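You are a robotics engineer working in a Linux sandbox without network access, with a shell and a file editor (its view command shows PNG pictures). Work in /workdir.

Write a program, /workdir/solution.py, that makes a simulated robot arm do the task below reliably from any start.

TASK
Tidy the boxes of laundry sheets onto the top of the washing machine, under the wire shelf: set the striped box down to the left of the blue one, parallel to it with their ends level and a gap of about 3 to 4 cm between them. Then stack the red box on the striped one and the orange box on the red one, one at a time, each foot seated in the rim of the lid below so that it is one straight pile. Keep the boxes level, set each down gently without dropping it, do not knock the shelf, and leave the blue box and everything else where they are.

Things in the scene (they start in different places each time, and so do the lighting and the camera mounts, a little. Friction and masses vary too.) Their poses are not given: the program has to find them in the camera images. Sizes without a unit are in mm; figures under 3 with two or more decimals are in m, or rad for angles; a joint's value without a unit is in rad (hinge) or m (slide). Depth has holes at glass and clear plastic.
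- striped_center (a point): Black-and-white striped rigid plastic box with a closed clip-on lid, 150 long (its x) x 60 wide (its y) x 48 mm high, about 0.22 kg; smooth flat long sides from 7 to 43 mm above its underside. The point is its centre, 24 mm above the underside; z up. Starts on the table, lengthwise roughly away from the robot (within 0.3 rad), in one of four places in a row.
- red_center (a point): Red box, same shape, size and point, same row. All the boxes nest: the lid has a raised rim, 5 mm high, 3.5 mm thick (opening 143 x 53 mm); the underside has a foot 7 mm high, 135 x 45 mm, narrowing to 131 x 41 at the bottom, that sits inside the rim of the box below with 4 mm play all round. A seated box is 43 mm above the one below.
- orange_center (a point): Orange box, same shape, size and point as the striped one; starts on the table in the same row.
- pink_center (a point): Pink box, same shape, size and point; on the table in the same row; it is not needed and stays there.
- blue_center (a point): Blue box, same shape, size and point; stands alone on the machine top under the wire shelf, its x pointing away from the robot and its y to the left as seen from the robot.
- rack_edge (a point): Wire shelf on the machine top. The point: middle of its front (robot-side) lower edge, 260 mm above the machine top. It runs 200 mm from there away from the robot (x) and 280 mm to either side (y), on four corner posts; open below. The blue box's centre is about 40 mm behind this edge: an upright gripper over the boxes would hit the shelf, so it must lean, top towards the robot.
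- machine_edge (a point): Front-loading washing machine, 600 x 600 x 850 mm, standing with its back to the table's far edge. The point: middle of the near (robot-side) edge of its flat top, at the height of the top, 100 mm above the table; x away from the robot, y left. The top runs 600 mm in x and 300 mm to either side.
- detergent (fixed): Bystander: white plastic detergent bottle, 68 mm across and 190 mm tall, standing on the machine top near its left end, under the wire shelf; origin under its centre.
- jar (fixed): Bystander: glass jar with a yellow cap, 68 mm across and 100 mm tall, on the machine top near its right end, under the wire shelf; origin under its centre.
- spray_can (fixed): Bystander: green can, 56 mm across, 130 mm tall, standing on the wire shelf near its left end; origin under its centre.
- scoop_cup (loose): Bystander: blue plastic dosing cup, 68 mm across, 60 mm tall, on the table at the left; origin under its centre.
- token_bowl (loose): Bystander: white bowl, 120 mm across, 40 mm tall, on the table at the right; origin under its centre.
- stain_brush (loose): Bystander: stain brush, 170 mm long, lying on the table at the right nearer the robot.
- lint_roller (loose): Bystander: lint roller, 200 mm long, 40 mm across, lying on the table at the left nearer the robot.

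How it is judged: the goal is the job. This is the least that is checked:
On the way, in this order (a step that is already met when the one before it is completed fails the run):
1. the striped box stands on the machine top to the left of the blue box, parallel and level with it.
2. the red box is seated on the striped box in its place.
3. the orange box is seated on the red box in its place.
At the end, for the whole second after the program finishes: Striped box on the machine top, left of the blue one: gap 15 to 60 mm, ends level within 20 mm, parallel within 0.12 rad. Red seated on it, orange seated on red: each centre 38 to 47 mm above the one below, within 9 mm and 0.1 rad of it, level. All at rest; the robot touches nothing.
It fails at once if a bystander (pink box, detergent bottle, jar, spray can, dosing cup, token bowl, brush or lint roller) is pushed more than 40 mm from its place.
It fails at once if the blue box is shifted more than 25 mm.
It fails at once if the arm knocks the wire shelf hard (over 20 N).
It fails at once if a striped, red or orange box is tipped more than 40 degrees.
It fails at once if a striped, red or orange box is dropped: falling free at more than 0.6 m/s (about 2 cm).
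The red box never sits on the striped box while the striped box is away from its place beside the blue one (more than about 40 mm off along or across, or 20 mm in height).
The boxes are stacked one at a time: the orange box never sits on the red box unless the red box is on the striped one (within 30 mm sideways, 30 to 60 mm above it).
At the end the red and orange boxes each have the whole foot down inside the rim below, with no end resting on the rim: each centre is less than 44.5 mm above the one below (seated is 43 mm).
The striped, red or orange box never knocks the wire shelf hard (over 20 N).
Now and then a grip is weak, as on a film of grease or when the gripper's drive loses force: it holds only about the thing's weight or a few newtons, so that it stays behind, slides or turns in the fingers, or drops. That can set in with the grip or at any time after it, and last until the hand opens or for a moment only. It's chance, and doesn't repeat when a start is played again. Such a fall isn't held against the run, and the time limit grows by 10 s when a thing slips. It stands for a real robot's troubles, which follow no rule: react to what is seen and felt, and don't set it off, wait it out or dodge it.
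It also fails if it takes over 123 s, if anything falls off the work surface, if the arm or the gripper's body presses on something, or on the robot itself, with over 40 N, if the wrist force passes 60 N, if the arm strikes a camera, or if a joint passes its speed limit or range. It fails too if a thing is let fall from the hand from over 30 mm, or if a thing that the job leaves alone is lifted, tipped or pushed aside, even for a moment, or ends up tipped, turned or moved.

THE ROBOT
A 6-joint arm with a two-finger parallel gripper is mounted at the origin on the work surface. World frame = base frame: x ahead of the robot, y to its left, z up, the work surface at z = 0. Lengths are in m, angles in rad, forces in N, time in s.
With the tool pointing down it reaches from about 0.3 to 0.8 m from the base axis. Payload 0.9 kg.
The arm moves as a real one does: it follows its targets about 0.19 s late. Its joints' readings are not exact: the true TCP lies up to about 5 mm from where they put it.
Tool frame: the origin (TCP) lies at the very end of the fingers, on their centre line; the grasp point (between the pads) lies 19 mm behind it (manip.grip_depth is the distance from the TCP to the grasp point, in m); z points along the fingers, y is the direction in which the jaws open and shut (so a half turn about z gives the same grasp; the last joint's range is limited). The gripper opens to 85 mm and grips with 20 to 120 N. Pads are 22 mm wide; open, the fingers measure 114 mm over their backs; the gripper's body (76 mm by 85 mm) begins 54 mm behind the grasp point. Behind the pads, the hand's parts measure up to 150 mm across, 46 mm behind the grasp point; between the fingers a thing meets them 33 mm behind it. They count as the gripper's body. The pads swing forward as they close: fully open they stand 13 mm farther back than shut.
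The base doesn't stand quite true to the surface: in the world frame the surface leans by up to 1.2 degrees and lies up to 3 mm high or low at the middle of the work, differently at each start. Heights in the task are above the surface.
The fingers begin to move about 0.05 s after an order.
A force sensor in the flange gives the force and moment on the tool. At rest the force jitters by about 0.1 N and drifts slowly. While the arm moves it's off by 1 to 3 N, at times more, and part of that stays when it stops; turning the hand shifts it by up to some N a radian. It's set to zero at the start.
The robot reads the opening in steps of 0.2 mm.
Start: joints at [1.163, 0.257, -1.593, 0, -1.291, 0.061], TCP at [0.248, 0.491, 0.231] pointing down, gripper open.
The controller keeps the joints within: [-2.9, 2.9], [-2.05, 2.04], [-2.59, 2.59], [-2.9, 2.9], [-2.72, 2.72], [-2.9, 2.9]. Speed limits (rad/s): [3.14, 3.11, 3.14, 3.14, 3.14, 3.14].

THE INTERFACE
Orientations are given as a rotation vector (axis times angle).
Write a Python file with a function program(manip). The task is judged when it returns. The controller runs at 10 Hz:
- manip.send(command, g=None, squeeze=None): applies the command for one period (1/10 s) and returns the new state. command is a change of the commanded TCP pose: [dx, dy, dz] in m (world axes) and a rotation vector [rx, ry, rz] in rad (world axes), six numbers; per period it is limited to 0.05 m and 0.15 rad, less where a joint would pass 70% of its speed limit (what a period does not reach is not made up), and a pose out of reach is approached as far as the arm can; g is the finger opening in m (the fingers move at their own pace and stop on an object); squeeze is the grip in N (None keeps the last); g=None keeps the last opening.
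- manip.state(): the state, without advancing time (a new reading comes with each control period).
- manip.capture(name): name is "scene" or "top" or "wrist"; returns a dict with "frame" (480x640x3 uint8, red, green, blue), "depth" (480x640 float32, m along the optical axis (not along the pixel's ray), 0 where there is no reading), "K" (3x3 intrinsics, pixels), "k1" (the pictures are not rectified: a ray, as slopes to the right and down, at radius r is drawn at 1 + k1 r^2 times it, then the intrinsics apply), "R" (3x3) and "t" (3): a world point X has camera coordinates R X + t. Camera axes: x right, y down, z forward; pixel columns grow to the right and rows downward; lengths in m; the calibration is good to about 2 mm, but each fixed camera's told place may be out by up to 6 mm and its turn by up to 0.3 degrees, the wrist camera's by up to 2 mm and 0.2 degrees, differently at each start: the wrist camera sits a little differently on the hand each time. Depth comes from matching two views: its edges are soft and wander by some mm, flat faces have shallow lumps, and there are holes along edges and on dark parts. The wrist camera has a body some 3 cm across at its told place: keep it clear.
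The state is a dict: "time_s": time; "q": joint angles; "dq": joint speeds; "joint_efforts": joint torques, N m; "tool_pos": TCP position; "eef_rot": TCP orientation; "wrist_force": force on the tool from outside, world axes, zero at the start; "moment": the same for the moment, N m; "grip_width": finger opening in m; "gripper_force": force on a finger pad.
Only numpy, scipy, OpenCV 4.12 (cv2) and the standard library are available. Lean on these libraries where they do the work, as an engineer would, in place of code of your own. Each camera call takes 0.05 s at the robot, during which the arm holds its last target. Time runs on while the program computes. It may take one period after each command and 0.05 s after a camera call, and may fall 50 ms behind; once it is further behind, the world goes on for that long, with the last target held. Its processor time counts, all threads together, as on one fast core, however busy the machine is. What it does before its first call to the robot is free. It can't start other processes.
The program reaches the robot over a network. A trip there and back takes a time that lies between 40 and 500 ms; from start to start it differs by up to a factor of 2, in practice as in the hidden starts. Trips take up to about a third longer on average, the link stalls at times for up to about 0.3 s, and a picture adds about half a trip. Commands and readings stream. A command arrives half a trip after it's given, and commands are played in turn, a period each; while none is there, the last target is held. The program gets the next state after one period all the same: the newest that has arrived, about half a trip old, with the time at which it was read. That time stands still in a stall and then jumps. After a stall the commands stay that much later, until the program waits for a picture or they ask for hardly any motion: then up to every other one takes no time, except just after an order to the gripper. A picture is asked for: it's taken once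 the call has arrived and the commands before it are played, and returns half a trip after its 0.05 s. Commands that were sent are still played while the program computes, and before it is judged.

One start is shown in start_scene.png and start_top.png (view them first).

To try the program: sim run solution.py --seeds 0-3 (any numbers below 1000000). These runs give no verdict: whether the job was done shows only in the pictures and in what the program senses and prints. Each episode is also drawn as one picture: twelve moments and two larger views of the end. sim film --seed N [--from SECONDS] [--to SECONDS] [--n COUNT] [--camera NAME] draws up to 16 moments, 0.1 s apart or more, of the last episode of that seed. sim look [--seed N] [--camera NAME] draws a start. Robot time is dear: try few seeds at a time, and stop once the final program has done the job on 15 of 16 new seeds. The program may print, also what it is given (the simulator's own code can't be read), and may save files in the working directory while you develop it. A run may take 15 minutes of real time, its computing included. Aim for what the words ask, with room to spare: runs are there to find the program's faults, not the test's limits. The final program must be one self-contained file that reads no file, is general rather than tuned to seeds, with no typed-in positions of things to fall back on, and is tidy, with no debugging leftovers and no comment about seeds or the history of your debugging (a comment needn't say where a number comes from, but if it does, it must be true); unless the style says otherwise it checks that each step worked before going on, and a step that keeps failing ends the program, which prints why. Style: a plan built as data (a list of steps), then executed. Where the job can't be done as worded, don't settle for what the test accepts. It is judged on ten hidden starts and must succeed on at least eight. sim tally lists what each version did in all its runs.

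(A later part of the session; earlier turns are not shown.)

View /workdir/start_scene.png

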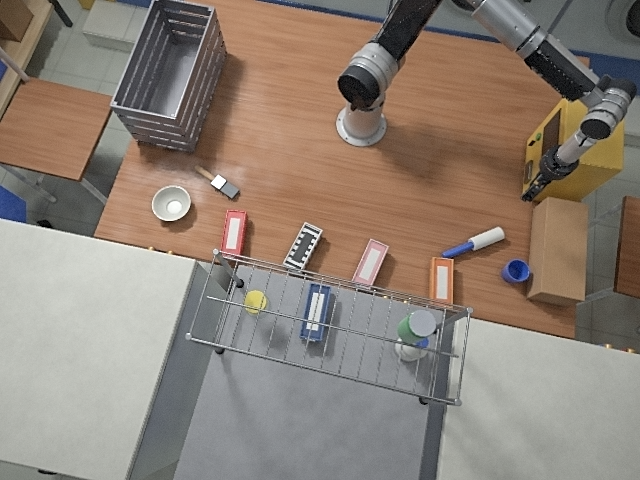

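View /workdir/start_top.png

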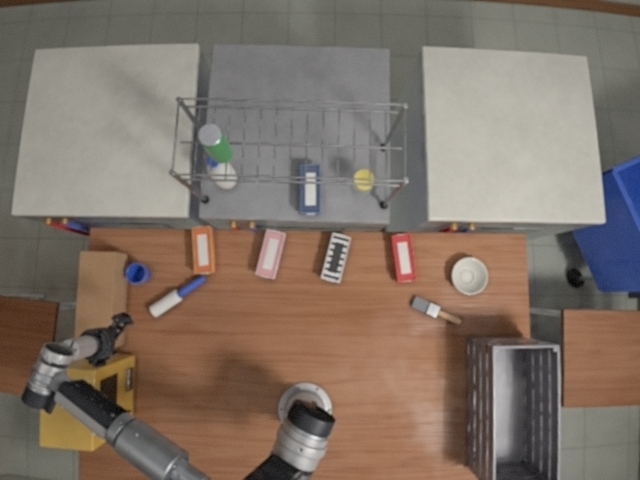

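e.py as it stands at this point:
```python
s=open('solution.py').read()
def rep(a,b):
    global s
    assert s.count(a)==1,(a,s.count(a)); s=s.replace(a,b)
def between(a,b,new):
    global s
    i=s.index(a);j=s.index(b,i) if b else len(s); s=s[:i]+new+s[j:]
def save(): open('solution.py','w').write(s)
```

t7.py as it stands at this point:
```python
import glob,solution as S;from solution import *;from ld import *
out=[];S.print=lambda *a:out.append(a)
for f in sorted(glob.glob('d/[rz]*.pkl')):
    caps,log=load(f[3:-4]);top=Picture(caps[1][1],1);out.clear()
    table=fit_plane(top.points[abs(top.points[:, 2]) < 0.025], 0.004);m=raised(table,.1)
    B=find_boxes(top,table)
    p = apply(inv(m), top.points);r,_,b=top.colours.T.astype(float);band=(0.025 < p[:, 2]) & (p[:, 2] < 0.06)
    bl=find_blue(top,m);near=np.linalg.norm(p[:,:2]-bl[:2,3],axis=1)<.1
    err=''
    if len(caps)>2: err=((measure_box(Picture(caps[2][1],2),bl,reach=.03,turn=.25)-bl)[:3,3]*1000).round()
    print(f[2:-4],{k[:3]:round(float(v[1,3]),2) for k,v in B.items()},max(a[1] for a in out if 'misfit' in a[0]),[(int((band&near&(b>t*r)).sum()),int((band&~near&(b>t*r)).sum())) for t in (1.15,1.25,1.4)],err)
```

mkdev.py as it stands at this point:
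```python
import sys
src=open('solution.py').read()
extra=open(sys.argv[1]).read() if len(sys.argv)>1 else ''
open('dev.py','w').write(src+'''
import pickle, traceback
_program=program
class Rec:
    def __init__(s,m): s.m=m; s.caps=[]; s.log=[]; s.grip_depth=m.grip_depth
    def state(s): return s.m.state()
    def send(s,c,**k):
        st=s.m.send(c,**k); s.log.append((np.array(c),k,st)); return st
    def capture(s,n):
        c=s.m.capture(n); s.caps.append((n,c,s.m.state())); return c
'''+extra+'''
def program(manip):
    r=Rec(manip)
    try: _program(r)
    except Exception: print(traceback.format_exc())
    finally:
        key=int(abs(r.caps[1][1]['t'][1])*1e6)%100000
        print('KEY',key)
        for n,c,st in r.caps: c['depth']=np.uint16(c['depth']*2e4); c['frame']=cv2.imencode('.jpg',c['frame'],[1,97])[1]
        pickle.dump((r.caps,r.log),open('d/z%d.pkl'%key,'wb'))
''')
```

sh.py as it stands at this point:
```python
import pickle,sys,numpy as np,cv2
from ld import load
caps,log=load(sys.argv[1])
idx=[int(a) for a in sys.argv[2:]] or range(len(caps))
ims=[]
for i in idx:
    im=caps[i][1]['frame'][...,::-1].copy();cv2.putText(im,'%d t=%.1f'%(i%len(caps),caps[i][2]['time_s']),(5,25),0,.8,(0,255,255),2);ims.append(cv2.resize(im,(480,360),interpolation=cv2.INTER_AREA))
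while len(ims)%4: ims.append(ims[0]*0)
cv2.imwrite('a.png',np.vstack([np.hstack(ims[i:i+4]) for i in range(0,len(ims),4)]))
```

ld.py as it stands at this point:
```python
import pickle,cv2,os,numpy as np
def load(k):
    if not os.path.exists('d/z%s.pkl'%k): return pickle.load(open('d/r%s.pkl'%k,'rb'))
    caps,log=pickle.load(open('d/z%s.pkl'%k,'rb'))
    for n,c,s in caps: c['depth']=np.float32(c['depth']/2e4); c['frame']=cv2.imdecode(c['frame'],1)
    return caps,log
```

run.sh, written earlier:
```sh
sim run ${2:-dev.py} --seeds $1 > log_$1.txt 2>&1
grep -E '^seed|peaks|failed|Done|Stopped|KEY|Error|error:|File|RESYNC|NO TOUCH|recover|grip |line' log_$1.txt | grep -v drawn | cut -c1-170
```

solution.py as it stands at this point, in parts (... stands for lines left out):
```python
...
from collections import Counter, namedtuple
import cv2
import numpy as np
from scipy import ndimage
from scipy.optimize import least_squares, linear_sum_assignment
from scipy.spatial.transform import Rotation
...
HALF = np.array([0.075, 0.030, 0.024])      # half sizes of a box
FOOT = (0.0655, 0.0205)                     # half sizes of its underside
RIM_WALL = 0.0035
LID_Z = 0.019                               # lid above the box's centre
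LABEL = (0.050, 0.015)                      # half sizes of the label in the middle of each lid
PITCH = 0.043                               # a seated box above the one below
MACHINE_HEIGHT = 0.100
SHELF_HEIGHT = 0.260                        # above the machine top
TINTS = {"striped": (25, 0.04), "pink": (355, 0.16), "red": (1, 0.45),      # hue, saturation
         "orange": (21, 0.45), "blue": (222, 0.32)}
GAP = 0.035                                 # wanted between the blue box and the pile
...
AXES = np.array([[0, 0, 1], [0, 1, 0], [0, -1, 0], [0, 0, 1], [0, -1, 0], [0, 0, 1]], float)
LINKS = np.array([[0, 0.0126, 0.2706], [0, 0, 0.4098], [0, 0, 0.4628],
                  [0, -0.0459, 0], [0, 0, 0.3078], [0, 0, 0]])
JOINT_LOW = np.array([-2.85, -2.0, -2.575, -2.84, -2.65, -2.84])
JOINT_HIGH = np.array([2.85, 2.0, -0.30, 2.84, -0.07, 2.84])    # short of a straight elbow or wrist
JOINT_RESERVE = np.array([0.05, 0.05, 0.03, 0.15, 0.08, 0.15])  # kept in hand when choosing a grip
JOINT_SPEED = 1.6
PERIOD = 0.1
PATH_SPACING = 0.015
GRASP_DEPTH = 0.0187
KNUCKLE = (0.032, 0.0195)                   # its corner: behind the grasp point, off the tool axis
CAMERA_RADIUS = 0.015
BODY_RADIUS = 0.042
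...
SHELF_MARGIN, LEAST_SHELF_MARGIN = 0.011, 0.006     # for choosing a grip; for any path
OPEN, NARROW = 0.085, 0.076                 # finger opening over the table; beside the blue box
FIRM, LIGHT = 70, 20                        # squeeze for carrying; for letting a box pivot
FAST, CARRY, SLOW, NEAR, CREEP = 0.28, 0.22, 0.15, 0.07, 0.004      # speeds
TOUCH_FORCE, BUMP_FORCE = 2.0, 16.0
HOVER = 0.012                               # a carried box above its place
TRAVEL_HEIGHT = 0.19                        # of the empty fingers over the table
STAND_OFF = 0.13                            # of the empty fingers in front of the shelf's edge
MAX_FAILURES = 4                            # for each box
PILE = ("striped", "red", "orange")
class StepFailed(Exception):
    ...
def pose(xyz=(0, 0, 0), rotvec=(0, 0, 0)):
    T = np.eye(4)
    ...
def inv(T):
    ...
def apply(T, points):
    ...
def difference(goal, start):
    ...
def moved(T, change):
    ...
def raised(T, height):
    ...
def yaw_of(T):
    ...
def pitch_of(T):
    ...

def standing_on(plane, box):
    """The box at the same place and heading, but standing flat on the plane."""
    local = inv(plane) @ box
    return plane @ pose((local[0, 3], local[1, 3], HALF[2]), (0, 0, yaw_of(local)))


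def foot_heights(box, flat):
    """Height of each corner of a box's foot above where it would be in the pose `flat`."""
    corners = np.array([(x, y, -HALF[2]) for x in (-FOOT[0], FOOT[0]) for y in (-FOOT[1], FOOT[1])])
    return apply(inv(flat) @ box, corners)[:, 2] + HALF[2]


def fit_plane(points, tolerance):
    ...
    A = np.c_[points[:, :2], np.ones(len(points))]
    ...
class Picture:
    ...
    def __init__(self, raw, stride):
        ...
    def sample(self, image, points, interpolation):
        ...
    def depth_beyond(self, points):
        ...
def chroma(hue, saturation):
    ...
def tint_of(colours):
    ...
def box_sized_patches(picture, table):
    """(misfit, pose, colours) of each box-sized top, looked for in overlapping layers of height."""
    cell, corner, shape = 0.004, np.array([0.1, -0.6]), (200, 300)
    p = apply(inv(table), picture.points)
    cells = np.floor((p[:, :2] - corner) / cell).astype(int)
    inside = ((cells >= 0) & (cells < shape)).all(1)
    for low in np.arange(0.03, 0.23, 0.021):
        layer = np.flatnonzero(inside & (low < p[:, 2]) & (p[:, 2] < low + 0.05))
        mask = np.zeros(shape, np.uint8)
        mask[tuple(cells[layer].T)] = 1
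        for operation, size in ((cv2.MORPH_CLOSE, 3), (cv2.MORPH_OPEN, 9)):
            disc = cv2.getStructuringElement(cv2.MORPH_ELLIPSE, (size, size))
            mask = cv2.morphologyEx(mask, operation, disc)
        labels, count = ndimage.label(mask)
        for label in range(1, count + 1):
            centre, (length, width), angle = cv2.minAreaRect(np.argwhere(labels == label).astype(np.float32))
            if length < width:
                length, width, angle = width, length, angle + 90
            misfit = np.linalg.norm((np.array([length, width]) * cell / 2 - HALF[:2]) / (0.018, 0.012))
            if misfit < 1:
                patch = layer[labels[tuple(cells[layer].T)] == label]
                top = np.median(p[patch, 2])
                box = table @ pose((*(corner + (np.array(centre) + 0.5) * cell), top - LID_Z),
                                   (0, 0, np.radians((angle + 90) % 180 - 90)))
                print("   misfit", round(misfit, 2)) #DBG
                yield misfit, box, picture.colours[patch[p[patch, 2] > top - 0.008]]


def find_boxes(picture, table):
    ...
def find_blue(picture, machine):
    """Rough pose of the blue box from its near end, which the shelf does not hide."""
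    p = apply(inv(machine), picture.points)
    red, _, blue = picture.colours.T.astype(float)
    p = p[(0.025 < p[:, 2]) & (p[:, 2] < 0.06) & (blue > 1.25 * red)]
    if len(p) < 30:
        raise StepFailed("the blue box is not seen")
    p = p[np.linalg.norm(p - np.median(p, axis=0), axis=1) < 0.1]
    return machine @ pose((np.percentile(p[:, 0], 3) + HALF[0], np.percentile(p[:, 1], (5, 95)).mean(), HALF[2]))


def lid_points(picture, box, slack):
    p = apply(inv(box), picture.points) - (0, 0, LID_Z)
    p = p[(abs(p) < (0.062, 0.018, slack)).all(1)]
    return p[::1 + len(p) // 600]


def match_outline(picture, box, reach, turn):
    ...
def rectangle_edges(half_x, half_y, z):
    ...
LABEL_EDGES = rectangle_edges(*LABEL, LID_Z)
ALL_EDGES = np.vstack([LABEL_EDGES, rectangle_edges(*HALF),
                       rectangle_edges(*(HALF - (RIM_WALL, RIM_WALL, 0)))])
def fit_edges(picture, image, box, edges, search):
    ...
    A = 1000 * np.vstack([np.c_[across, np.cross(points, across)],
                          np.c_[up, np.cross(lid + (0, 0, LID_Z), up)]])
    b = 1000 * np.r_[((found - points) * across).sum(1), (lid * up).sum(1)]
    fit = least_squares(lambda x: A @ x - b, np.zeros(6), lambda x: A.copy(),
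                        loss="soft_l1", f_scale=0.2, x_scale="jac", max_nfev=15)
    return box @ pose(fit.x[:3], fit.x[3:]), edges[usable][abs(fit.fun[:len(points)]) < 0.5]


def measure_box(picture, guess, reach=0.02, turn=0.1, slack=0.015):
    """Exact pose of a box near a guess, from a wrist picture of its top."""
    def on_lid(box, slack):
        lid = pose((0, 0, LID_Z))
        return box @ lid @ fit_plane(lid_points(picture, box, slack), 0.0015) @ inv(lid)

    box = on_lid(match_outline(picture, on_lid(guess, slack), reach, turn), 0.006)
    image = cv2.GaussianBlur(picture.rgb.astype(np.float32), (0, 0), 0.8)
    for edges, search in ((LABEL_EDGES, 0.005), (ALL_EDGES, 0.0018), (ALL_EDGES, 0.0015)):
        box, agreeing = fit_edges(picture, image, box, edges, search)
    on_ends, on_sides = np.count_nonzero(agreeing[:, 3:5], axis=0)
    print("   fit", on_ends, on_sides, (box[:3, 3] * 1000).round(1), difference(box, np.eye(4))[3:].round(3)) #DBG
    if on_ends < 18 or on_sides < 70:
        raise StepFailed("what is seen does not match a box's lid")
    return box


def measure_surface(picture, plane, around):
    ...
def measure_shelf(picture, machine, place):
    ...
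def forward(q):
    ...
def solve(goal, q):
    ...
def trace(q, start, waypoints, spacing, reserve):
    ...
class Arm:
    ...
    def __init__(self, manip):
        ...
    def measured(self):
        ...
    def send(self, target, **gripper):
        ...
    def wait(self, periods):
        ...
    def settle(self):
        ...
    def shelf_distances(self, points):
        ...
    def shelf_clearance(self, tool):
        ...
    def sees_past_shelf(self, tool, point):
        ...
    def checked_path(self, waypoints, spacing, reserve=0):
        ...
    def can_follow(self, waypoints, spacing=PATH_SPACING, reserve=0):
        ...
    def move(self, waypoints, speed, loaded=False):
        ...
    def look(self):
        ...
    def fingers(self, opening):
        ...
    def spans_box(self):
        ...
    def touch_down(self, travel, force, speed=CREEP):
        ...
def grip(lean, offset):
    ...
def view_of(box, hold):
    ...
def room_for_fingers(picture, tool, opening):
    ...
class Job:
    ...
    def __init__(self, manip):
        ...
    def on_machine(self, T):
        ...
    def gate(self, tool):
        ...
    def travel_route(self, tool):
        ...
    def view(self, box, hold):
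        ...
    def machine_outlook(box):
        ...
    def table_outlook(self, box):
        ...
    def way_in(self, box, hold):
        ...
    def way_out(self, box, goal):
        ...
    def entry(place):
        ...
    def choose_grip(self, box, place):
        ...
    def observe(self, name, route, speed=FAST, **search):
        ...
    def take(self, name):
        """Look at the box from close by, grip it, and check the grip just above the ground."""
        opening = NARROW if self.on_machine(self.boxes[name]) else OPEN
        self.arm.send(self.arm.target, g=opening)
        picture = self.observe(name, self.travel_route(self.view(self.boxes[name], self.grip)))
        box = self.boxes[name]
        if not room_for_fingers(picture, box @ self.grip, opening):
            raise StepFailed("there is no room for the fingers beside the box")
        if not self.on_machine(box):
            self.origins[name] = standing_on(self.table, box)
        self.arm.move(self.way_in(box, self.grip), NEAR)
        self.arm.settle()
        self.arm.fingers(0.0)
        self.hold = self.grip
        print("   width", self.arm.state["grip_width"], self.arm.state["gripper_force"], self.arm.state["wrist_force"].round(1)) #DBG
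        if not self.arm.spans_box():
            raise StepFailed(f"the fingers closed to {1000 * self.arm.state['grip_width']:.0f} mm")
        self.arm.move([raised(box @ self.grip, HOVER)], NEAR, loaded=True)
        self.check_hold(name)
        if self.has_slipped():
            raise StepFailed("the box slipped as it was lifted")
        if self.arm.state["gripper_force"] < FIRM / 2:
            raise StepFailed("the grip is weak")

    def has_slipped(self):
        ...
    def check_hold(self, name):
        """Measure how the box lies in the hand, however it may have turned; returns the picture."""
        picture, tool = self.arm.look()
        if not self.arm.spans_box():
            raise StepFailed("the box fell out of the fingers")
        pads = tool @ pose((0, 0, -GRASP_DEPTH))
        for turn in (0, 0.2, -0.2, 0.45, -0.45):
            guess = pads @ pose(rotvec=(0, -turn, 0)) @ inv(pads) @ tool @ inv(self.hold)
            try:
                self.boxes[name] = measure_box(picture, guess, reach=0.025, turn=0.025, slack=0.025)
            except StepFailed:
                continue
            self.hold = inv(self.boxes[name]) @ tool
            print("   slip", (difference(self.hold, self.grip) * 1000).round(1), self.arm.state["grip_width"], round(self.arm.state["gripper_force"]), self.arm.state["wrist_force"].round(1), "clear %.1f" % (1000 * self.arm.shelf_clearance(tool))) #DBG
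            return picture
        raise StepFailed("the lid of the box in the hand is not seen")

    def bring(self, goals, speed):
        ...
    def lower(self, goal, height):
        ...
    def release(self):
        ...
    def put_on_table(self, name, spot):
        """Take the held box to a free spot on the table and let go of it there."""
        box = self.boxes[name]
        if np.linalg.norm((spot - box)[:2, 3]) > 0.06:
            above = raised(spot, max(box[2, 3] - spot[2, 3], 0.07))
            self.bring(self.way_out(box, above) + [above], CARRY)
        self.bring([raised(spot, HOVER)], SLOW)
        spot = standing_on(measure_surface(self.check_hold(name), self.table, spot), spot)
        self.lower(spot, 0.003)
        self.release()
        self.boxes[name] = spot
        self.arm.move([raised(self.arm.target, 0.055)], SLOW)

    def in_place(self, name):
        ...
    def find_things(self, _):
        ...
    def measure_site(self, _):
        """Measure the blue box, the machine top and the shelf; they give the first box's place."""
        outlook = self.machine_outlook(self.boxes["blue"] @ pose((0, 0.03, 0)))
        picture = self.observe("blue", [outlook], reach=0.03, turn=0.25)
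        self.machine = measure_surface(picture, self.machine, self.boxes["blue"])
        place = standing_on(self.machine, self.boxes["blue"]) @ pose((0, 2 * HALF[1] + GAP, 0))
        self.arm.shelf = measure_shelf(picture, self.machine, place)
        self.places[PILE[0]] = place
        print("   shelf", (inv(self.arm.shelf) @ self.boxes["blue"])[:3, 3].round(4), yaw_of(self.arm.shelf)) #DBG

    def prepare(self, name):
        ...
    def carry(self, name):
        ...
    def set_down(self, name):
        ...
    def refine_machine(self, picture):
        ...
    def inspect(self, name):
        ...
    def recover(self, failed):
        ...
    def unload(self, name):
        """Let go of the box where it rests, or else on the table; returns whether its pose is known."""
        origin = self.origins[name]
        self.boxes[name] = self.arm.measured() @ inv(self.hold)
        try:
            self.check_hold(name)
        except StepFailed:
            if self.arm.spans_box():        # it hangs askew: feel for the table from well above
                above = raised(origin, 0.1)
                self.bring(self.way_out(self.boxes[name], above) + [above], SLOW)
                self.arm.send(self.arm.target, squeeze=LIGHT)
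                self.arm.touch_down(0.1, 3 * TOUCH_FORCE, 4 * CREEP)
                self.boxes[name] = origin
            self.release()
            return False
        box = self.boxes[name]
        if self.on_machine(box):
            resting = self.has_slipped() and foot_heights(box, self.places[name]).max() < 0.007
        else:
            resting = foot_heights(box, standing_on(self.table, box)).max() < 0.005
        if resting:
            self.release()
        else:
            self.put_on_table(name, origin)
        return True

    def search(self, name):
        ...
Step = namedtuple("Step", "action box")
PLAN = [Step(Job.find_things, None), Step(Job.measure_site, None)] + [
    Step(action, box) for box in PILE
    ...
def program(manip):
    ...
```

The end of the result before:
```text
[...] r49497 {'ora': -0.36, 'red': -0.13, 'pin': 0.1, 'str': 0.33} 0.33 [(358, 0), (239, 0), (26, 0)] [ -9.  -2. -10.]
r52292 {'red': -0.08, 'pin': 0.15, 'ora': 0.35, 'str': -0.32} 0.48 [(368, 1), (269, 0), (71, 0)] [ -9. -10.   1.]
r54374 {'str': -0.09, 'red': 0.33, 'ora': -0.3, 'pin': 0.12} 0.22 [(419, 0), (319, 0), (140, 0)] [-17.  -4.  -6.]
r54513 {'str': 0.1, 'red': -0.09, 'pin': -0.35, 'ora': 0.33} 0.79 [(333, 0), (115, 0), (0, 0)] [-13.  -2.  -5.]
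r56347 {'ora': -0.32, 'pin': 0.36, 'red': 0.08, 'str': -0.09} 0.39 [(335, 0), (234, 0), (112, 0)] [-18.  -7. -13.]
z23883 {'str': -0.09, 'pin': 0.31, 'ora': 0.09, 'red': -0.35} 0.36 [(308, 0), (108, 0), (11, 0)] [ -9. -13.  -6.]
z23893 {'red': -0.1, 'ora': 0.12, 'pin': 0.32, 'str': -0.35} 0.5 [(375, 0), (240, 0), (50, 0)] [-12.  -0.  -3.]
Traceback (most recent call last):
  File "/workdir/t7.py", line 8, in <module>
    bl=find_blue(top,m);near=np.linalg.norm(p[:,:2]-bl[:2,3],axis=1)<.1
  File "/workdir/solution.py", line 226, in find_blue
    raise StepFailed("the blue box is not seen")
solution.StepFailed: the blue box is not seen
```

```bash
cd /workdir; python3 - <<'E'
import e
from e import rep,between,save
between('''    red, _, blue = picture.colours.T''','''def lid_points''','''    layer = (0.025 < p[:, 2]) & (p[:, 2] < 0.06)
    p, (red, _, blue) = p[layer], picture.colours[layer].T + 10.0
    bluest = np.argsort(blue / red)[-150:]
    p = p[(abs(p - np.median(p[bluest], axis=0)) < (0.1, 0.05, 1)).all(1)] if len(p) else p
    if len(p) < 150:
        raise StepFailed("the blue box is not seen")
    near_end, middle = np.percentile(p[:, 0], 2), np.percentile(p[:, 1], (5, 95)).mean()
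    return machine @ pose((near_end + HALF[0], middle, HALF[2]))


''')
rep("(0.018, 0.012))","(0.022, 0.015))")
save()
E
python3 t7.py
```

```text
r28478 {'str': -0.11, 'pin': 0.1, 'red': 0.33, 'ora': -0.36} 0.21 [(391, 0), (273, 0), (93, 0)] [-8.  0. -4.]
r42103 {'red': -0.11, 'ora': 0.08, 'str': -0.34, 'pin': 0.35} 0.22 [(371, 6), (302, 4), (130, 0)] [-1. -6. -1.]
r49497 {'ora': -0.36, 'red': -0.13, 'pin': 0.1, 'str': 0.33} 0.27 [(358, 0), (239, 0), (26, 0)] [ -6.  -5. -10.]
r52292 {'red': -0.08, 'pin': 0.15, 'ora': 0.35, 'str': -0.32} 0.38 [(368, 1), (269, 0), (71, 0)] [ -4. -12.   0.]
r54374 {'str': -0.09, 'red': 0.33, 'ora': -0.3, 'pin': 0.12} 0.17 [(419, 0), (319, 0), (140, 0)] [-14.  -8.  -6.]
r54513 {'str': 0.1, 'red': -0.09, 'pin': -0.35, 'ora': 0.33} 0.94 [(333, 0), (115, 0), (0, 0)] [-7. -1. -6.]
r56347 {'ora': -0.32, 'pin': 0.36, 'red': 0.08, 'str': -0.09} 0.31 [(335, 0), (234, 0), (112, 0)] [-14.  -7. -13.]
z23883 {'str': -0.09, 'pin': 0.31, 'ora': 0.09, 'red': -0.35} 0.29 [(308, 0), (108, 0), (11, 0)] [ -3. -10.  -6.]
z23893 {'red': -0.1, 'ora': 0.12, 'pin': 0.32, 'str': -0.35} 0.4 [(375, 0), (240, 0), (50, 0)] [-6. -3. -3.]
z37749 {'ora': 0.32, 'str': 0.12, 'pin': -0.11, 'red': -0.35} 0.22 [(235, 0), (21, 0), (0, 0)] [-8. -6. -2.]
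Traceback (most recent call last):
  File "/workdir/t7.py", line 10, in <module>
    if len(caps)>2: err=((measure_box(Picture(caps[2][1],2),bl,reach=.03,turn=.25)-bl)[:3,3]*1000).round()
                          ~~~~~~~~~~~^^^^^^^^^^^^^^^^^^^^^^^^^^^^^^^^^^^^^^^^^^^^^
  File "/workdir/solution.py", line 307, in measure_box
    box = on_lid(match_outline(picture, on_lid(guess, slack), reach, turn), 0.006)
                                        ~~~~~~^^^^^^^^^^^^^^
  File "/workdir/solution.py", line 305, in on_lid
    return box @ lid @ fit_plane(lid_points(picture, box, slack), 0.0015) @ inv(lid)
                       ~~~~~~~~~^^^^^^^^^^^^^^^^^^^^^^^^^^^^^^^^^^^^^^^^^
  File "/workdir/solution.py", line 119, in fit_plane
    raise StepFailed("too little of an expected surface is seen")
solution.StepFailed: too little of an expected surface is seen
```

```bash
cd /workdir; rm d/z47058.pkl; python3 - <<'E'
import e
from e import rep,between,save
rep("turn=0.1, slack=0.015)","turn=0.1)")
rep("on_lid(guess, slack)","on_lid(guess, 0.025)")
rep("turn=0.025, slack=0.025)","turn=0.025)")
rep('''def foot_heights(''','''def height_above(plane, box):
    """Height of a box's underside above a plane."""
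    return (inv(plane) @ box)[2, 3] - HALF[2]


def levelled(plane, box):
    """The box where it is, but parallel to the plane."""
    return raised(standing_on(plane, box), height_above(plane, box))


def foot_heights(''')
rep('''        self.machine = measure_surface(picture, self.machine, self.boxes["blue"])
        place = standing_on(self.machine, self.boxes["blue"]) @ pose((0, 2 * HALF[1] + GAP, 0))
''','''        blue = self.boxes["blue"]
        self.machine = measure_surface(picture, raised(self.machine, height_above(self.machine, blue)), blue)
        self.table = raised(self.machine, -MACHINE_HEIGHT)
        self.boxes.update({name: standing_on(self.table, self.homes[name]) for name in PILE})
        place = standing_on(self.machine, blue) @ pose((0, 2 * HALF[1] + GAP, 0))
''')
rep("self.origins[name] = standing_on(self.table, box)","self.origins[name] = levelled(self.table, box)")
between('''            box = self.boxes[name]
            flat = standing_on''','''
    # ------''','''            self.places[PILE[PILE.index(name) + 1]] = raised(levelled(self.machine, self.boxes[name]), PITCH)
''')
rep("foot_heights(box, standing_on(self.table, box)).max() < 0.005","foot_heights(box, origin).max() < 0.004")
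save()
E
python3 t7.py | tail -6
mk(){ sed "s/__INJ__/$1/" inj.txt > i.txt; python3 mkdev.py i.txt; cp dev.py $2; }
mk "[('carry','striped',4,.062),('set_down','red',11,.062)]" devA.py
mk "[('set_down','striped',10,.062),('set_down','orange',12,.062)]" devC.py
bash run.sh 13 devA.py; bash run.sh 2 devC.py
```

```text
z47886 {'str': 0.13, 'red': -0.32, 'ora': -0.1, 'pin': 0.3} 0.93 [(320, 3), (130, 1), (7, 0)] [-1. -7. -5.]
z49641 {'red': -0.13, 'str': 0.14, 'pin': 0.35, 'ora': -0.31} 0.24 [(354, 0), (246, 0), (85, 0)] [-8. -6. -3.]
z54513 {'str': 0.1, 'red': -0.09, 'pin': -0.35, 'ora': 0.33} 0.94 [(333, 0), (115, 0), (0, 0)] [-7. -1. -6.]
z56347 {'ora': -0.32, 'pin': 0.36, 'red': 0.08, 'str': -0.09} 0.31 [(335, 0), (234, 0), (112, 0)] [-14.  -7. -13.]
z56992 {'pin': -0.11, 'red': 0.1, 'str': -0.33, 'ora': 0.34} 0.31 [(385, 0), (255, 0), (37, 0)] [-2. -2. -4.]
z63027 {'red': 0.36, 'ora': -0.09, 'pin': 0.08, 'str': -0.3} 0.27 [(298, 0), (211, 0), (40, 0)] [ -8. -10.  -0.]
seed 13: ran (50.67 s, 1.89 s of it while the program computed)
  peaks (forces smoothed over 0.04 s; joint_speed as a share of its limit): {'wrist_N': 10.52, 'joint_speed': 0.35}
       grip 26.0 0.0
    INJECT failed-grip 12.2083
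    carry (striped) failed: the box fell out of the fingers
    recover striped 13.1
       grip 26.0 0.0
       grip 32.0 0.0
    INJECT failed-grip 43.7417
    set_down (red) failed: the lid of the box in the hand is not seen
    recover red 45.0
    recovery from set_down (red) failed: a path comes too near the shelf
    recover red 45.9
    recovery from set_down (red) failed: a path comes too near the shelf
    recover red 46.9
    recovery from set_down (red) failed: a path comes too near the shelf
    recover red 48.0
    recovery from set_down (red) failed: a path comes too near the shelf
    Stopped: this keeps failing.
    KEY 47058
seed 2: ran (109.16 s, 1.52 s of it while the program computed)
  peaks (forces smoothed over 0.04 s; joint_speed as a share of its limit): {'wrist_N': 45.47, 'joint_speed': 0.51}
       grip 26.0 0.0
    INJECT failed-grip 13.95
    set_down (striped) failed: the lid of the box in the hand is not seen
    recover striped 15.2
       grip 26.0 0.0
       grip 23.0 0.026000000000000002
       grip 47.0 0.03
    INJECT failed-grip 72.2917
    set_down (orange) failed: a path comes too near the shelf
    recover orange 73.4
       grip 47.0 0.03
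    take (orange) failed: the box slipped as it was lifted
    recover orange 81.6
       grip 47.0 0.03
    Done: the three boxes are piled beside the blue one.
    KEY 56347
```

```bash
cd /workdir; sed -n '/INJECT failed-grip 43/,$p' log_13.txt | head -14;echo; sed -n '/INJECT/,/prepare red/p' log_2.txt | cut -c1-130; sed -n '/INJECT failed-grip 72/,$p' log_2.txt | cut -c1-130; python3 sh.py 47058 -5 -4; cp a.png a1.png; python3 sh.py 56347 6 7 8 9 -12 -11 -10 -9 -8 -7 -6 -1; python3 -c "
import cv2,numpy as np
cv2.imwrite('a.png',np.vstack([cv2.imread('a1.png'),cv2.imread('a.png')]))
from ld import *
caps,log=load(56347)
print([(round(s['time_s'],1),s['wrist_force'].round().tolist()) for c,k,s in log if np.linalg.norm(s['wrist_force'])>20])"
```

View /workdir/a.png

```text
    INJECT failed-grip 43.7417
       t=45.0 lag [ 0.2 -0.4 -0.7  0.1  1.4 -0.4] q [ 0.22  0.37 -1.71 -0.2  -0.53  0.33] 0.003
       fit 23 67 [678.3  93.3 166.8] [-0.007  0.087  0.018]
       fit 24 65 [678.3  93.3 166.8] [-0.006  0.085  0.017]
       fit 10 62 [673.2  93.4 167.1] [0.002 0.081 0.016]
       fit 12 66 [672.7  93.1 167.2] [-0.01   0.083  0.018]
       fit 24 64 [678.3  93.3 166.8] [-0.006  0.088  0.017]
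    set_down (red) failed: the lid of the box in the hand is not seen
    recover red 45.0
       t=45.9 lag [-0.3 -0.2 -0.7 -0.1  1.4  0. ] q [ 0.22  0.37 -1.71 -0.2  -0.53  0.33] 0.002
       fit 21 68 [678.6  93.  166.7] [-0.01   0.085  0.02 ]
       fit 22 67 [678.6  93.  166.7] [-0.012  0.086  0.019]
       fit 18 66 [673.4  93.1 167.1] [-0.003  0.082  0.017]
       fit 17 67 [673.1  93.  167.1] [-0.007  0.081  0.016]

    INJECT failed-grip 13.95
       t=15.2 lag [ 0.1 -0.4 -0.5  0.3  1.3 -0.5] q [ 0.08  0.42 -1.72 -0.12 -0.56  0.24] 0.002
       fit 18 33 [663.2   4.6 122.6] [ 0.006  0.01  -0.176]
       fit 15 38 [664.    4.8 122.7] [ 0.007  0.012 -0.181]
       fit 16 57 [663.2   4.7 122.6] [ 0.019  0.011 -0.089]
       fit 15 58 [663.2   4.7 122.6] [ 0.013  0.011 -0.091]
       fit 18 56 [663.1   4.7 122.7] [ 0.018  0.015 -0.086]
    set_down (striped) failed: the lid of the box in the hand is not seen
    recover striped 15.2
       t=16.1 lag [-0.2 -0.2 -0.5  0.2  1.1 -0. ] q [ 0.08  0.42 -1.72 -0.12 -0.56  0.24] 0.002
       fit 9 36 [664.1   4.3 122.7] [ 0.01   0.015 -0.184]
       fit 11 30 [664.2   4.4 122.7] [ 0.007  0.012 -0.141]
       fit 12 41 [664.3   4.2 122.7] [ 0.002  0.013 -0.18 ]
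       fit 14 38 [664.2   4.6 122.6] [ 0.009  0.013 -0.175]
       fit 10 32 [664.2   4.6 122.7] [ 0.008  0.014 -0.191]
       touch at 90.0 of 100.0 [-1.8 -1.4 -1.8 -2.2 -2.2 -2. ] 15.7
       t=28.9 lag [-0.2 -0.2  0.4 -0.3  0.4 -0.3] q [-0.16 -0.24 -2.04  0.05 -1.1  -0.18] 0.004
       misfit 0.28
       misfit 0.3
       misfit 0.67
       colour 195 0.0 0.35
       colour 359 0.44 0.42
       colour 18 0.48 0.47
    prepare striped 28.9
       grip 26.0 0.0
    take striped 28.9
       t=31.1 lag [-0.3 -0.2 -0.8  0.2  1.5 -0.2] q [-0.27  0.04 -2.32  0.44 -0.39 -0.73] 0.002
       fit 48 149 [448.  -96.6  20.2] [0.022 0.006 0.097]
       width 0.059187000000000003 77.26006507873535 [-1.5 -0.9 -1.2]
       t=34.4 lag [-0.3  0.1 -0.4 -0.1  1.3  0.8] q [-0.27  0.17 -2.29  0.59 -0.32 -0.88] 0.002
       fit 36 122 [448.7 -97.1  32.1] [0.024 0.009 0.096]
       slip [-0.3  0.4  0.5 -2.4 -4.6  0.2] 0.059187000000000003 77 [-1.1 -1.2 -2.4] clear 238.0
    carry striped 34.4
       t=36.6 lag [ 1.5  0.6 -0.8  0.4 -0.1  0. ] q [ 0.14  0.04 -2.19 -0.2  -0.48  0.38] 0.01
       fit 36 112 [513.3  14.7 133.8] [ 0.015  0.033 -0.079]
       slip [  0.9   0.4   6.5  -6.8 -32.4   2.1] 0.058825 82 [-2.  -1.2 -2.3] clear 121.2
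    set_down striped 36.6
       t=38.8 lag [ 0.4 -0.4 -0.8  0.2  1.4 -0.2] q [ 0.08  0.4  -1.74 -0.14 -0.52  0.26] 0.004
       fit 36 112 [687.    2.4 132.5] [ 0.009  0.004 -0.077]
       slip [  0.9   0.4   6.5  -6.6 -32.5   2.8] 0.058825 82 [-1.5 -0.6 -2.5] clear 19.4
       error [-0.5  0.5 10.7] -0.0 [10.5 10.6 10.8 10.8]
       touch at 1.9 of 9.0 [-2.1 -1.7 -1.9 -1.9 -2.1 -1.9] 0.0
       t=41.6 lag [-1.  -0.2  0.7  0.1  3.3  0. ] q [ 0.08  0.42 -1.75 -0.15 -0.5   0.27] 0.001
       fit 36 114 [688.4   2.2 122.6] [ 0.012  0.008 -0.076]
       slip [  1.    0.4   6.6 -10.  -38.2   2.3] 0.058825 83 [-2.8 -0.6  5.7] clear 23.9
       error [0.9 0.3 0.8] 0.0 [0.9 1.  0.6 0.7]
    inspect striped 42.0
       t=43.6 lag [-0.2 -0.2 -0.3  0.2  0.7  0. ] q [ 0.09  0.3  -1.81 -0.14 -0.53  0.27] 0.001
       fit 46 160 [687.8   1.9 121.9] [ 0.019  0.006 -0.076]
       error [ 0.4 -0.   0.1] 0.001 [-0.1  0.4 -0.2  0.2]
    prepare red 43.6
    INJECT failed-grip 72.2917
       t=73.4 lag [ 0.1 -0.5 -0.9  0.4  1.7 -0.8] q [ 0.1   0.12 -2.05 -0.65 -0.2   0.76] 0.004
       fit 12 115 [659.8   4.7 210.2] [ 0.017  0.058 -0.063]
       fit 36 113 [656.5   4.9 210.4] [ 0.018  0.061 -0.063]
       slip [ 30.    0.4  11.1 -11.9 -57.8  -8.1] 0.05792 75 [-2.2 -0.3  0.4] clear 12.6
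       error [-31.7   0.7   3.2] 0.01 [ 6.7  7.  -0.6 -0.2]
    set_down (orange) failed: a path comes too near the shelf
    recover orange 73.4
       t=74.2 lag [-0.4 -0.3 -0.9  0.   1.8 -0.2] q [ 0.1   0.12 -2.05 -0.65 -0.2   0.76] 0.001
       fit 36 113 [657.    4.7 210.4] [ 0.015  0.059 -0.063]
       slip [ 30.1   0.3  11.1  -9.1 -55.6  -8.6] 0.05792 75 [-3.  -0.7  1.9] clear 12.0
       t=76.2 lag [-0.2 -0.1 -0.   0.2  0.5  0.2] q [ 0.12 -0.02 -2.   -0.2  -0.52  0.33] 0.002
       fit 58 180 [655.8   4.6 209.9] [ 0.021  0.057 -0.061]
       error [-32.4   0.3   2.7] 0.012 [ 5.8  6.3 -0.9 -0.4]
    prepare orange 76.2
       grip 47.0 0.03
    take orange 76.2
       t=77.7 lag [-0.3 -0.4 -0.7  0.2  1.1 -0.2] q [ 0.11 -0.02 -2.   -0.19 -0.51  0.31] 0.002
       fit 59 180 [655.8   4.7 209.9] [ 0.023  0.057 -0.061]
       width 0.058644 76.05622440576553 [-1.8 -0.8  0.5]
       t=81.6 lag [-0.2  0.8  0.1  0.1  0.7  1.6] q [ 0.1   0.06 -2.06 -0.37 -0.28  0.49] 0.006
       fit 44 160 [653.8   3.7 215.9] [ 0.033  0.151 -0.066]
       slip [  0.7   0.5   4.6  -7.3 -95.3   4.6] 0.059368000000000004 34 [-1.2 -0.5 -2.5] clear 35.9
    take (orange) failed: the box slipped as it was lifted
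    recover orange 81.6
       t=82.4 lag [-0.2 -0.2 -0.5  0.1  1.   0.1] q [ 0.1   0.06 -2.06 -0.37 -0.28  0.49] 0.001
       fit 41 159 [653.5   4.8 216.3] [ 0.033  0.156 -0.065]
       slip [   0.9    0.5    4.8   -7.6 -100.7    4.7] 0.059368000000000004 37 [-1.4 -1.2 -2.2] clear 36.0
       t=87.4 lag [-0.9  0.  -2.1  2.2  2.2 -0.8] q [-0.97  0.44 -2.13  1.68 -0.69 -2.39] 0.007
       fit 39 150 [ 492.4 -323.    28.5] [ 0.01   0.051 -0.05 ]
       slip [   1.1    0.5    6.9   -8.7 -148.8    3.9] 0.058463 79 [-1.8 -0.9 -1.8] clear 268.9
       touch at 2.5 of 9.0 [-1.5 -1.  -1.2 -1.6 -1.8 -0.2] 3.4
    prepare orange 90.7
       grip 47.0 0.03
    take orange 90.7
       t=92.2 lag [ 0.2 -0.4 -0.2 -0.6  0.7  0.4] q [-0.93  0.31 -2.12  1.39 -0.62 -2.04] 0.002
       fit 45 175 [ 491.3 -321.8   17.2] [ 0.029  0.003 -0.052]
       width 0.058825 77.30510026216507 [-1.8 -0.7  0.8]
       t=95.3 lag [-0.2  0.2 -0.4  0.2  1.3  0.7] q [-0.92  0.41 -2.09  1.5  -0.61 -2.15] 0.002
       fit 45 154 [ 491.9 -322.5   29. ] [ 0.025  0.004 -0.053]
       slip [-0.5  0.5  0.6  3.8 -1.9  0.2] 0.058825 77 [-1.8 -0.8 -2.2] clear 259.0
    carry orange 95.3
       t=99.2 lag [-0.3 -0.  -1.9 -1.2  4.2  0.1] q [ 0.19 -0.34 -2.45 -0.68 -0.29  0.85] 0.006
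       fit 46 152 [516.9  14.5 228.1] [ 0.006  0.002 -0.074]
       slip [-0.5  0.5  0.6  7.  -2.1  0.5] 0.058825 77 [-1.7 -0.9 -1.8] clear 174.0
    set_down orange 99.2
       t=101.4 lag [ 0.3 -0.4 -0.7  0.7  1.1 -0.4] q [ 0.09  0.12 -2.05 -0.62 -0.19  0.73] 0.004
       fit 46 153 [687.8   2.4 219.7] [ 0.012  0.005 -0.072]
       slip [-0.5  0.5  0.7  2.5 -2.2  0.1] 0.058825 77 [-2.  -1.  -2.5] clear 12.9
       error [-0.4  0.6 12.6] 0.001 [12.5 12.6 12.6 12.8]
       touch at 6.7 of 13.0 [-1.9 -1.3 -1.4 -1.8 -1.7 -0.6] 0.9
       t=105.5 lag [-1.2 -0.7  0.7 -0.9  4.  -4.4] q [ 0.09  0.14 -2.07 -0.74 -0.16  0.85] 0.008
       fit 45 152 [689.4   2.7 207.2] [ 0.007  0.006 -0.069]
       slip [-0.5  0.5  0.7  4.6 -6.   0.5] 0.058825 78 [0.1 0.  9.9] clear 11.8
       error [1.2 0.8 0.1] 0.004 [0.2 0.1 0.2 0.1]
    inspect orange 105.9
       t=107.7 lag [-0.1 -0.2 -0.2  0.2  0.6  0.1] q [ 0.13 -0.04 -2.06 -0.3  -0.43  0.43] 0.001
       fit 60 178 [687.7   2.2 206.5] [ 0.021  0.008 -0.067]
       error [-0.4  0.3 -0.5] 0.007 [-0.6 -0.1 -0.9 -0.4]
    Done: the three boxes are piled beside the blue one.
    KEY 56347
seed 2 drawn, picture: /workdir/pics/film_26_2.png
1 run
    INJECT failed-grip 72.2917
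       t=73.4 lag [ 0.1 -0.5 -0.9  0.4  1.7 -0.8] q [ 0.1   0.12 -2.05 -0.65 -0.2   0.76] 0.004
       fit 12 115 [659.8   4.7 210.2] [ 0.017  0.058 -0.063]
       fit 36 113 [656.5   4.9 210.4] [ 0.018  0.061 -0.063]
       slip [ 30.    0.4  11.1 -11.9 -57.8  -8.1] 0.05792 75 [-2.2 -0.3  0.4] clear 12.6
       error [-31.7   0.7   3.2] 0.01 [ 6.7  7.  -0.6 -0.2]
    set_down (orange) failed: a path comes too near the shelf
    recover orange 73.4
       t=74.2 lag [-0.4 -0.3 -0.9  0.   1.8 -0.2] q [ 0.1   0.12 -2.05 -0.65 -0.2   0.76] 0.001
       fit 36 113 [657.    4.7 210.4] [ 0.015  0.059 -0.063]
       slip [ 30.1   0.3  11.1  -9.1 -55.6  -8.6] 0.05792 75 [-3.  -0.7  1.9] clear 12.0
       t=76.2 lag [-0.2 -0.1 -0.   0.2  0.5  0.2] q [ 0.12 -0.02 -2.   -0.2  -0.52  0.33] 0.002
       fit 58 180 [655.8   4.6 209.9] [ 0.021  0.057 -0.061]
       error [-32.4   0.3   2.7] 0.012 [ 5.8  6.3 -0.9 -0.4]
    prepare orange 76.2
       grip 47.0 0.03
    take orange 76.2
       t=77.7 lag [-0.3 -0.4 -0.7  0.2  1.1 -0.2] q [ 0.11 -0.02 -2.   -0.19 -0.51  0.31] 0.002
       fit 59 180 [655.8   4.7 209.9] [ 0.023  0.057 -0.061]
       width 0.058644 76.05622440576553 [-1.8 -0.8  0.5]
       t=81.6 lag [-0.2  0.8  0.1  0.1  0.7  1.6] q [ 0.1   0.06 -2.06 -0.37 -0.28  0.49] 0.006
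       fit 44 160 [653.8   3.7 215.9] [ 0.033  0.151 -0.066]
       slip [  0.7   0.5   4.6  -7.3 -95.3   4.6] 0.059368000000000004 34 [-1.2 -0.5 -2.5] clear 35.9
    take (orange) failed: the box slipped as it was lifted
    recover orange 81.6
       t=82.4 lag [-0.2 -0.2 -0.5  0.1  1.   0.1] q [ 0.1   0.06 -2.06 -0.37 -0.28  0.49] 0.001
       fit 41 159 [653.5   4.8 216.3] [ 0.033  0.156 -0.065]
       slip [   0.9    0.5    4.8   -7.6 -100.7    4.7] 0.059368000000000004 37 [-1.4 -1.2 -2.2] clear 36.0
       t=87.4 lag [-0.9  0.  -2.1  2.2  2.2 -0.8] q [-0.97  0.44 -2.13  1.68 -0.69 -2.39] 0.007
       fit 39 150 [ 492.4 -323.    28.5] [ 0.01   0.051 -0.05 ]
       slip [   1.1    0.5    6.9   -8.7 -148.8    3.9] 0.058463 79 [-1.8 -0.9 -1.8] clear 268.9
       touch at 2.5 of 9.0 [-1.5 -1.  -1.2 -1.6 -1.8 -0.2] 3.4
    prepare orange 90.7
       grip 47.0 0.03
    take orange 90.7
       t=92.2 lag [ 0.2 -0.4 -0.2 -0.6  0.7  0.4] q [-0.93  0.31 -2.12  1.39 -0.62 -2.04] 0.002
       fit 45 175 [ 491.3 -321.8   17.2] [ 0.029  0.003 -0.052]
       width 0.058825 77.30510026216507 [-1.8 -0.7  0.8]
       t=95.3 lag [-0.2  0.2 -0.4  0.2  1.3  0.7] q [-0.92  0.41 -2.09  1.5  -0.61 -2.15] 0.002
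       fit 45 154 [ 491.9 -322.5   29. ] [ 0.025  0.004 -0.053]
       slip [-0.5  0.5  0.6  3.8 -1.9  0.2] 0.058825 77 [-1.8 -0.8 -2.2] clear 259.0
    carry orange 95.3
       t=99.2 lag [-0.3 -0.  -1.9 -1.2  4.2  0.1] q [ 0.19 -0.34 -2.45 -0.68 -0.29  0.85] 0.006
       fit 46 152 [516.9  14.5 228.1] [ 0.006  0.002 -0.074]
       slip [-0.5  0.5  0.6  7.  -2.1  0.5] 0.058825 77 [-1.7 -0.9 -1.8] clear 174.0
    set_down orange 99.2
       t=101.4 lag [ 0.3 -0.4 -0.7  0.7  1.1 -0.4] q [ 0.09  0.12 -2.05 -0.62 -0.19  0.73] 0.004
       fit 46 153 [687.8   2.4 219.7] [ 0.012  0.005 -0.072]
       slip [-0.5  0.5  0.7  2.5 -2.2  0.1] 0.058825 77 [-2.  -1.  -2.5] clear 12.9
       error [-0.4  0.6 12.6] 0.001 [12.5 12.6 12.6 12.8]
       touch at 6.7 of 13.0 [-1.9 -1.3 -1.4 -1.8 -1.7 -0.6] 0.9
       t=105.5 lag [-1.2 -0.7  0.7 -0.9  4.  -4.4] q [ 0.09  0.14 -2.07 -0.74 -0.16  0.85] 0.008
       fit 45 152 [689.4   2.7 207.2] [ 0.007  0.006 -0.069]
       slip [-0.5  0.5  0.7  4.6 -6.   0.5] 0.058825 78 [0.1 0.  9.9] clear 11.8
       error [1.2 0.8 0.1] 0.004 [0.2 0.1 0.2 0.1]
    inspect orange 105.9
       t=107.7 lag [-0.1 -0.2 -0.2  0.2  0.6  0.1] q [ 0.13 -0.04 -2.06 -0.3  -0.43  0.43] 0.001
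       fit 60 178 [687.7   2.2 206.5] [ 0.021  0.008 -0.067]
       error [-0.4  0.3 -0.5] 0.007 [-0.6 -0.1 -0.9 -0.4]
    Done: the three boxes are piled beside the blue one.
    KEY 56347
seed 2 drawn, picture: /workdir/pics/film_26_2.png
1 run
[(25.5, [-8.0, -1.0, 21.0]), (25.6, [-9.0, -1.0, 32.0]), (25.7, [-11.0, -0.0, 42.0]), (25.8, [-11.0, -0.0, 44.0])]
```

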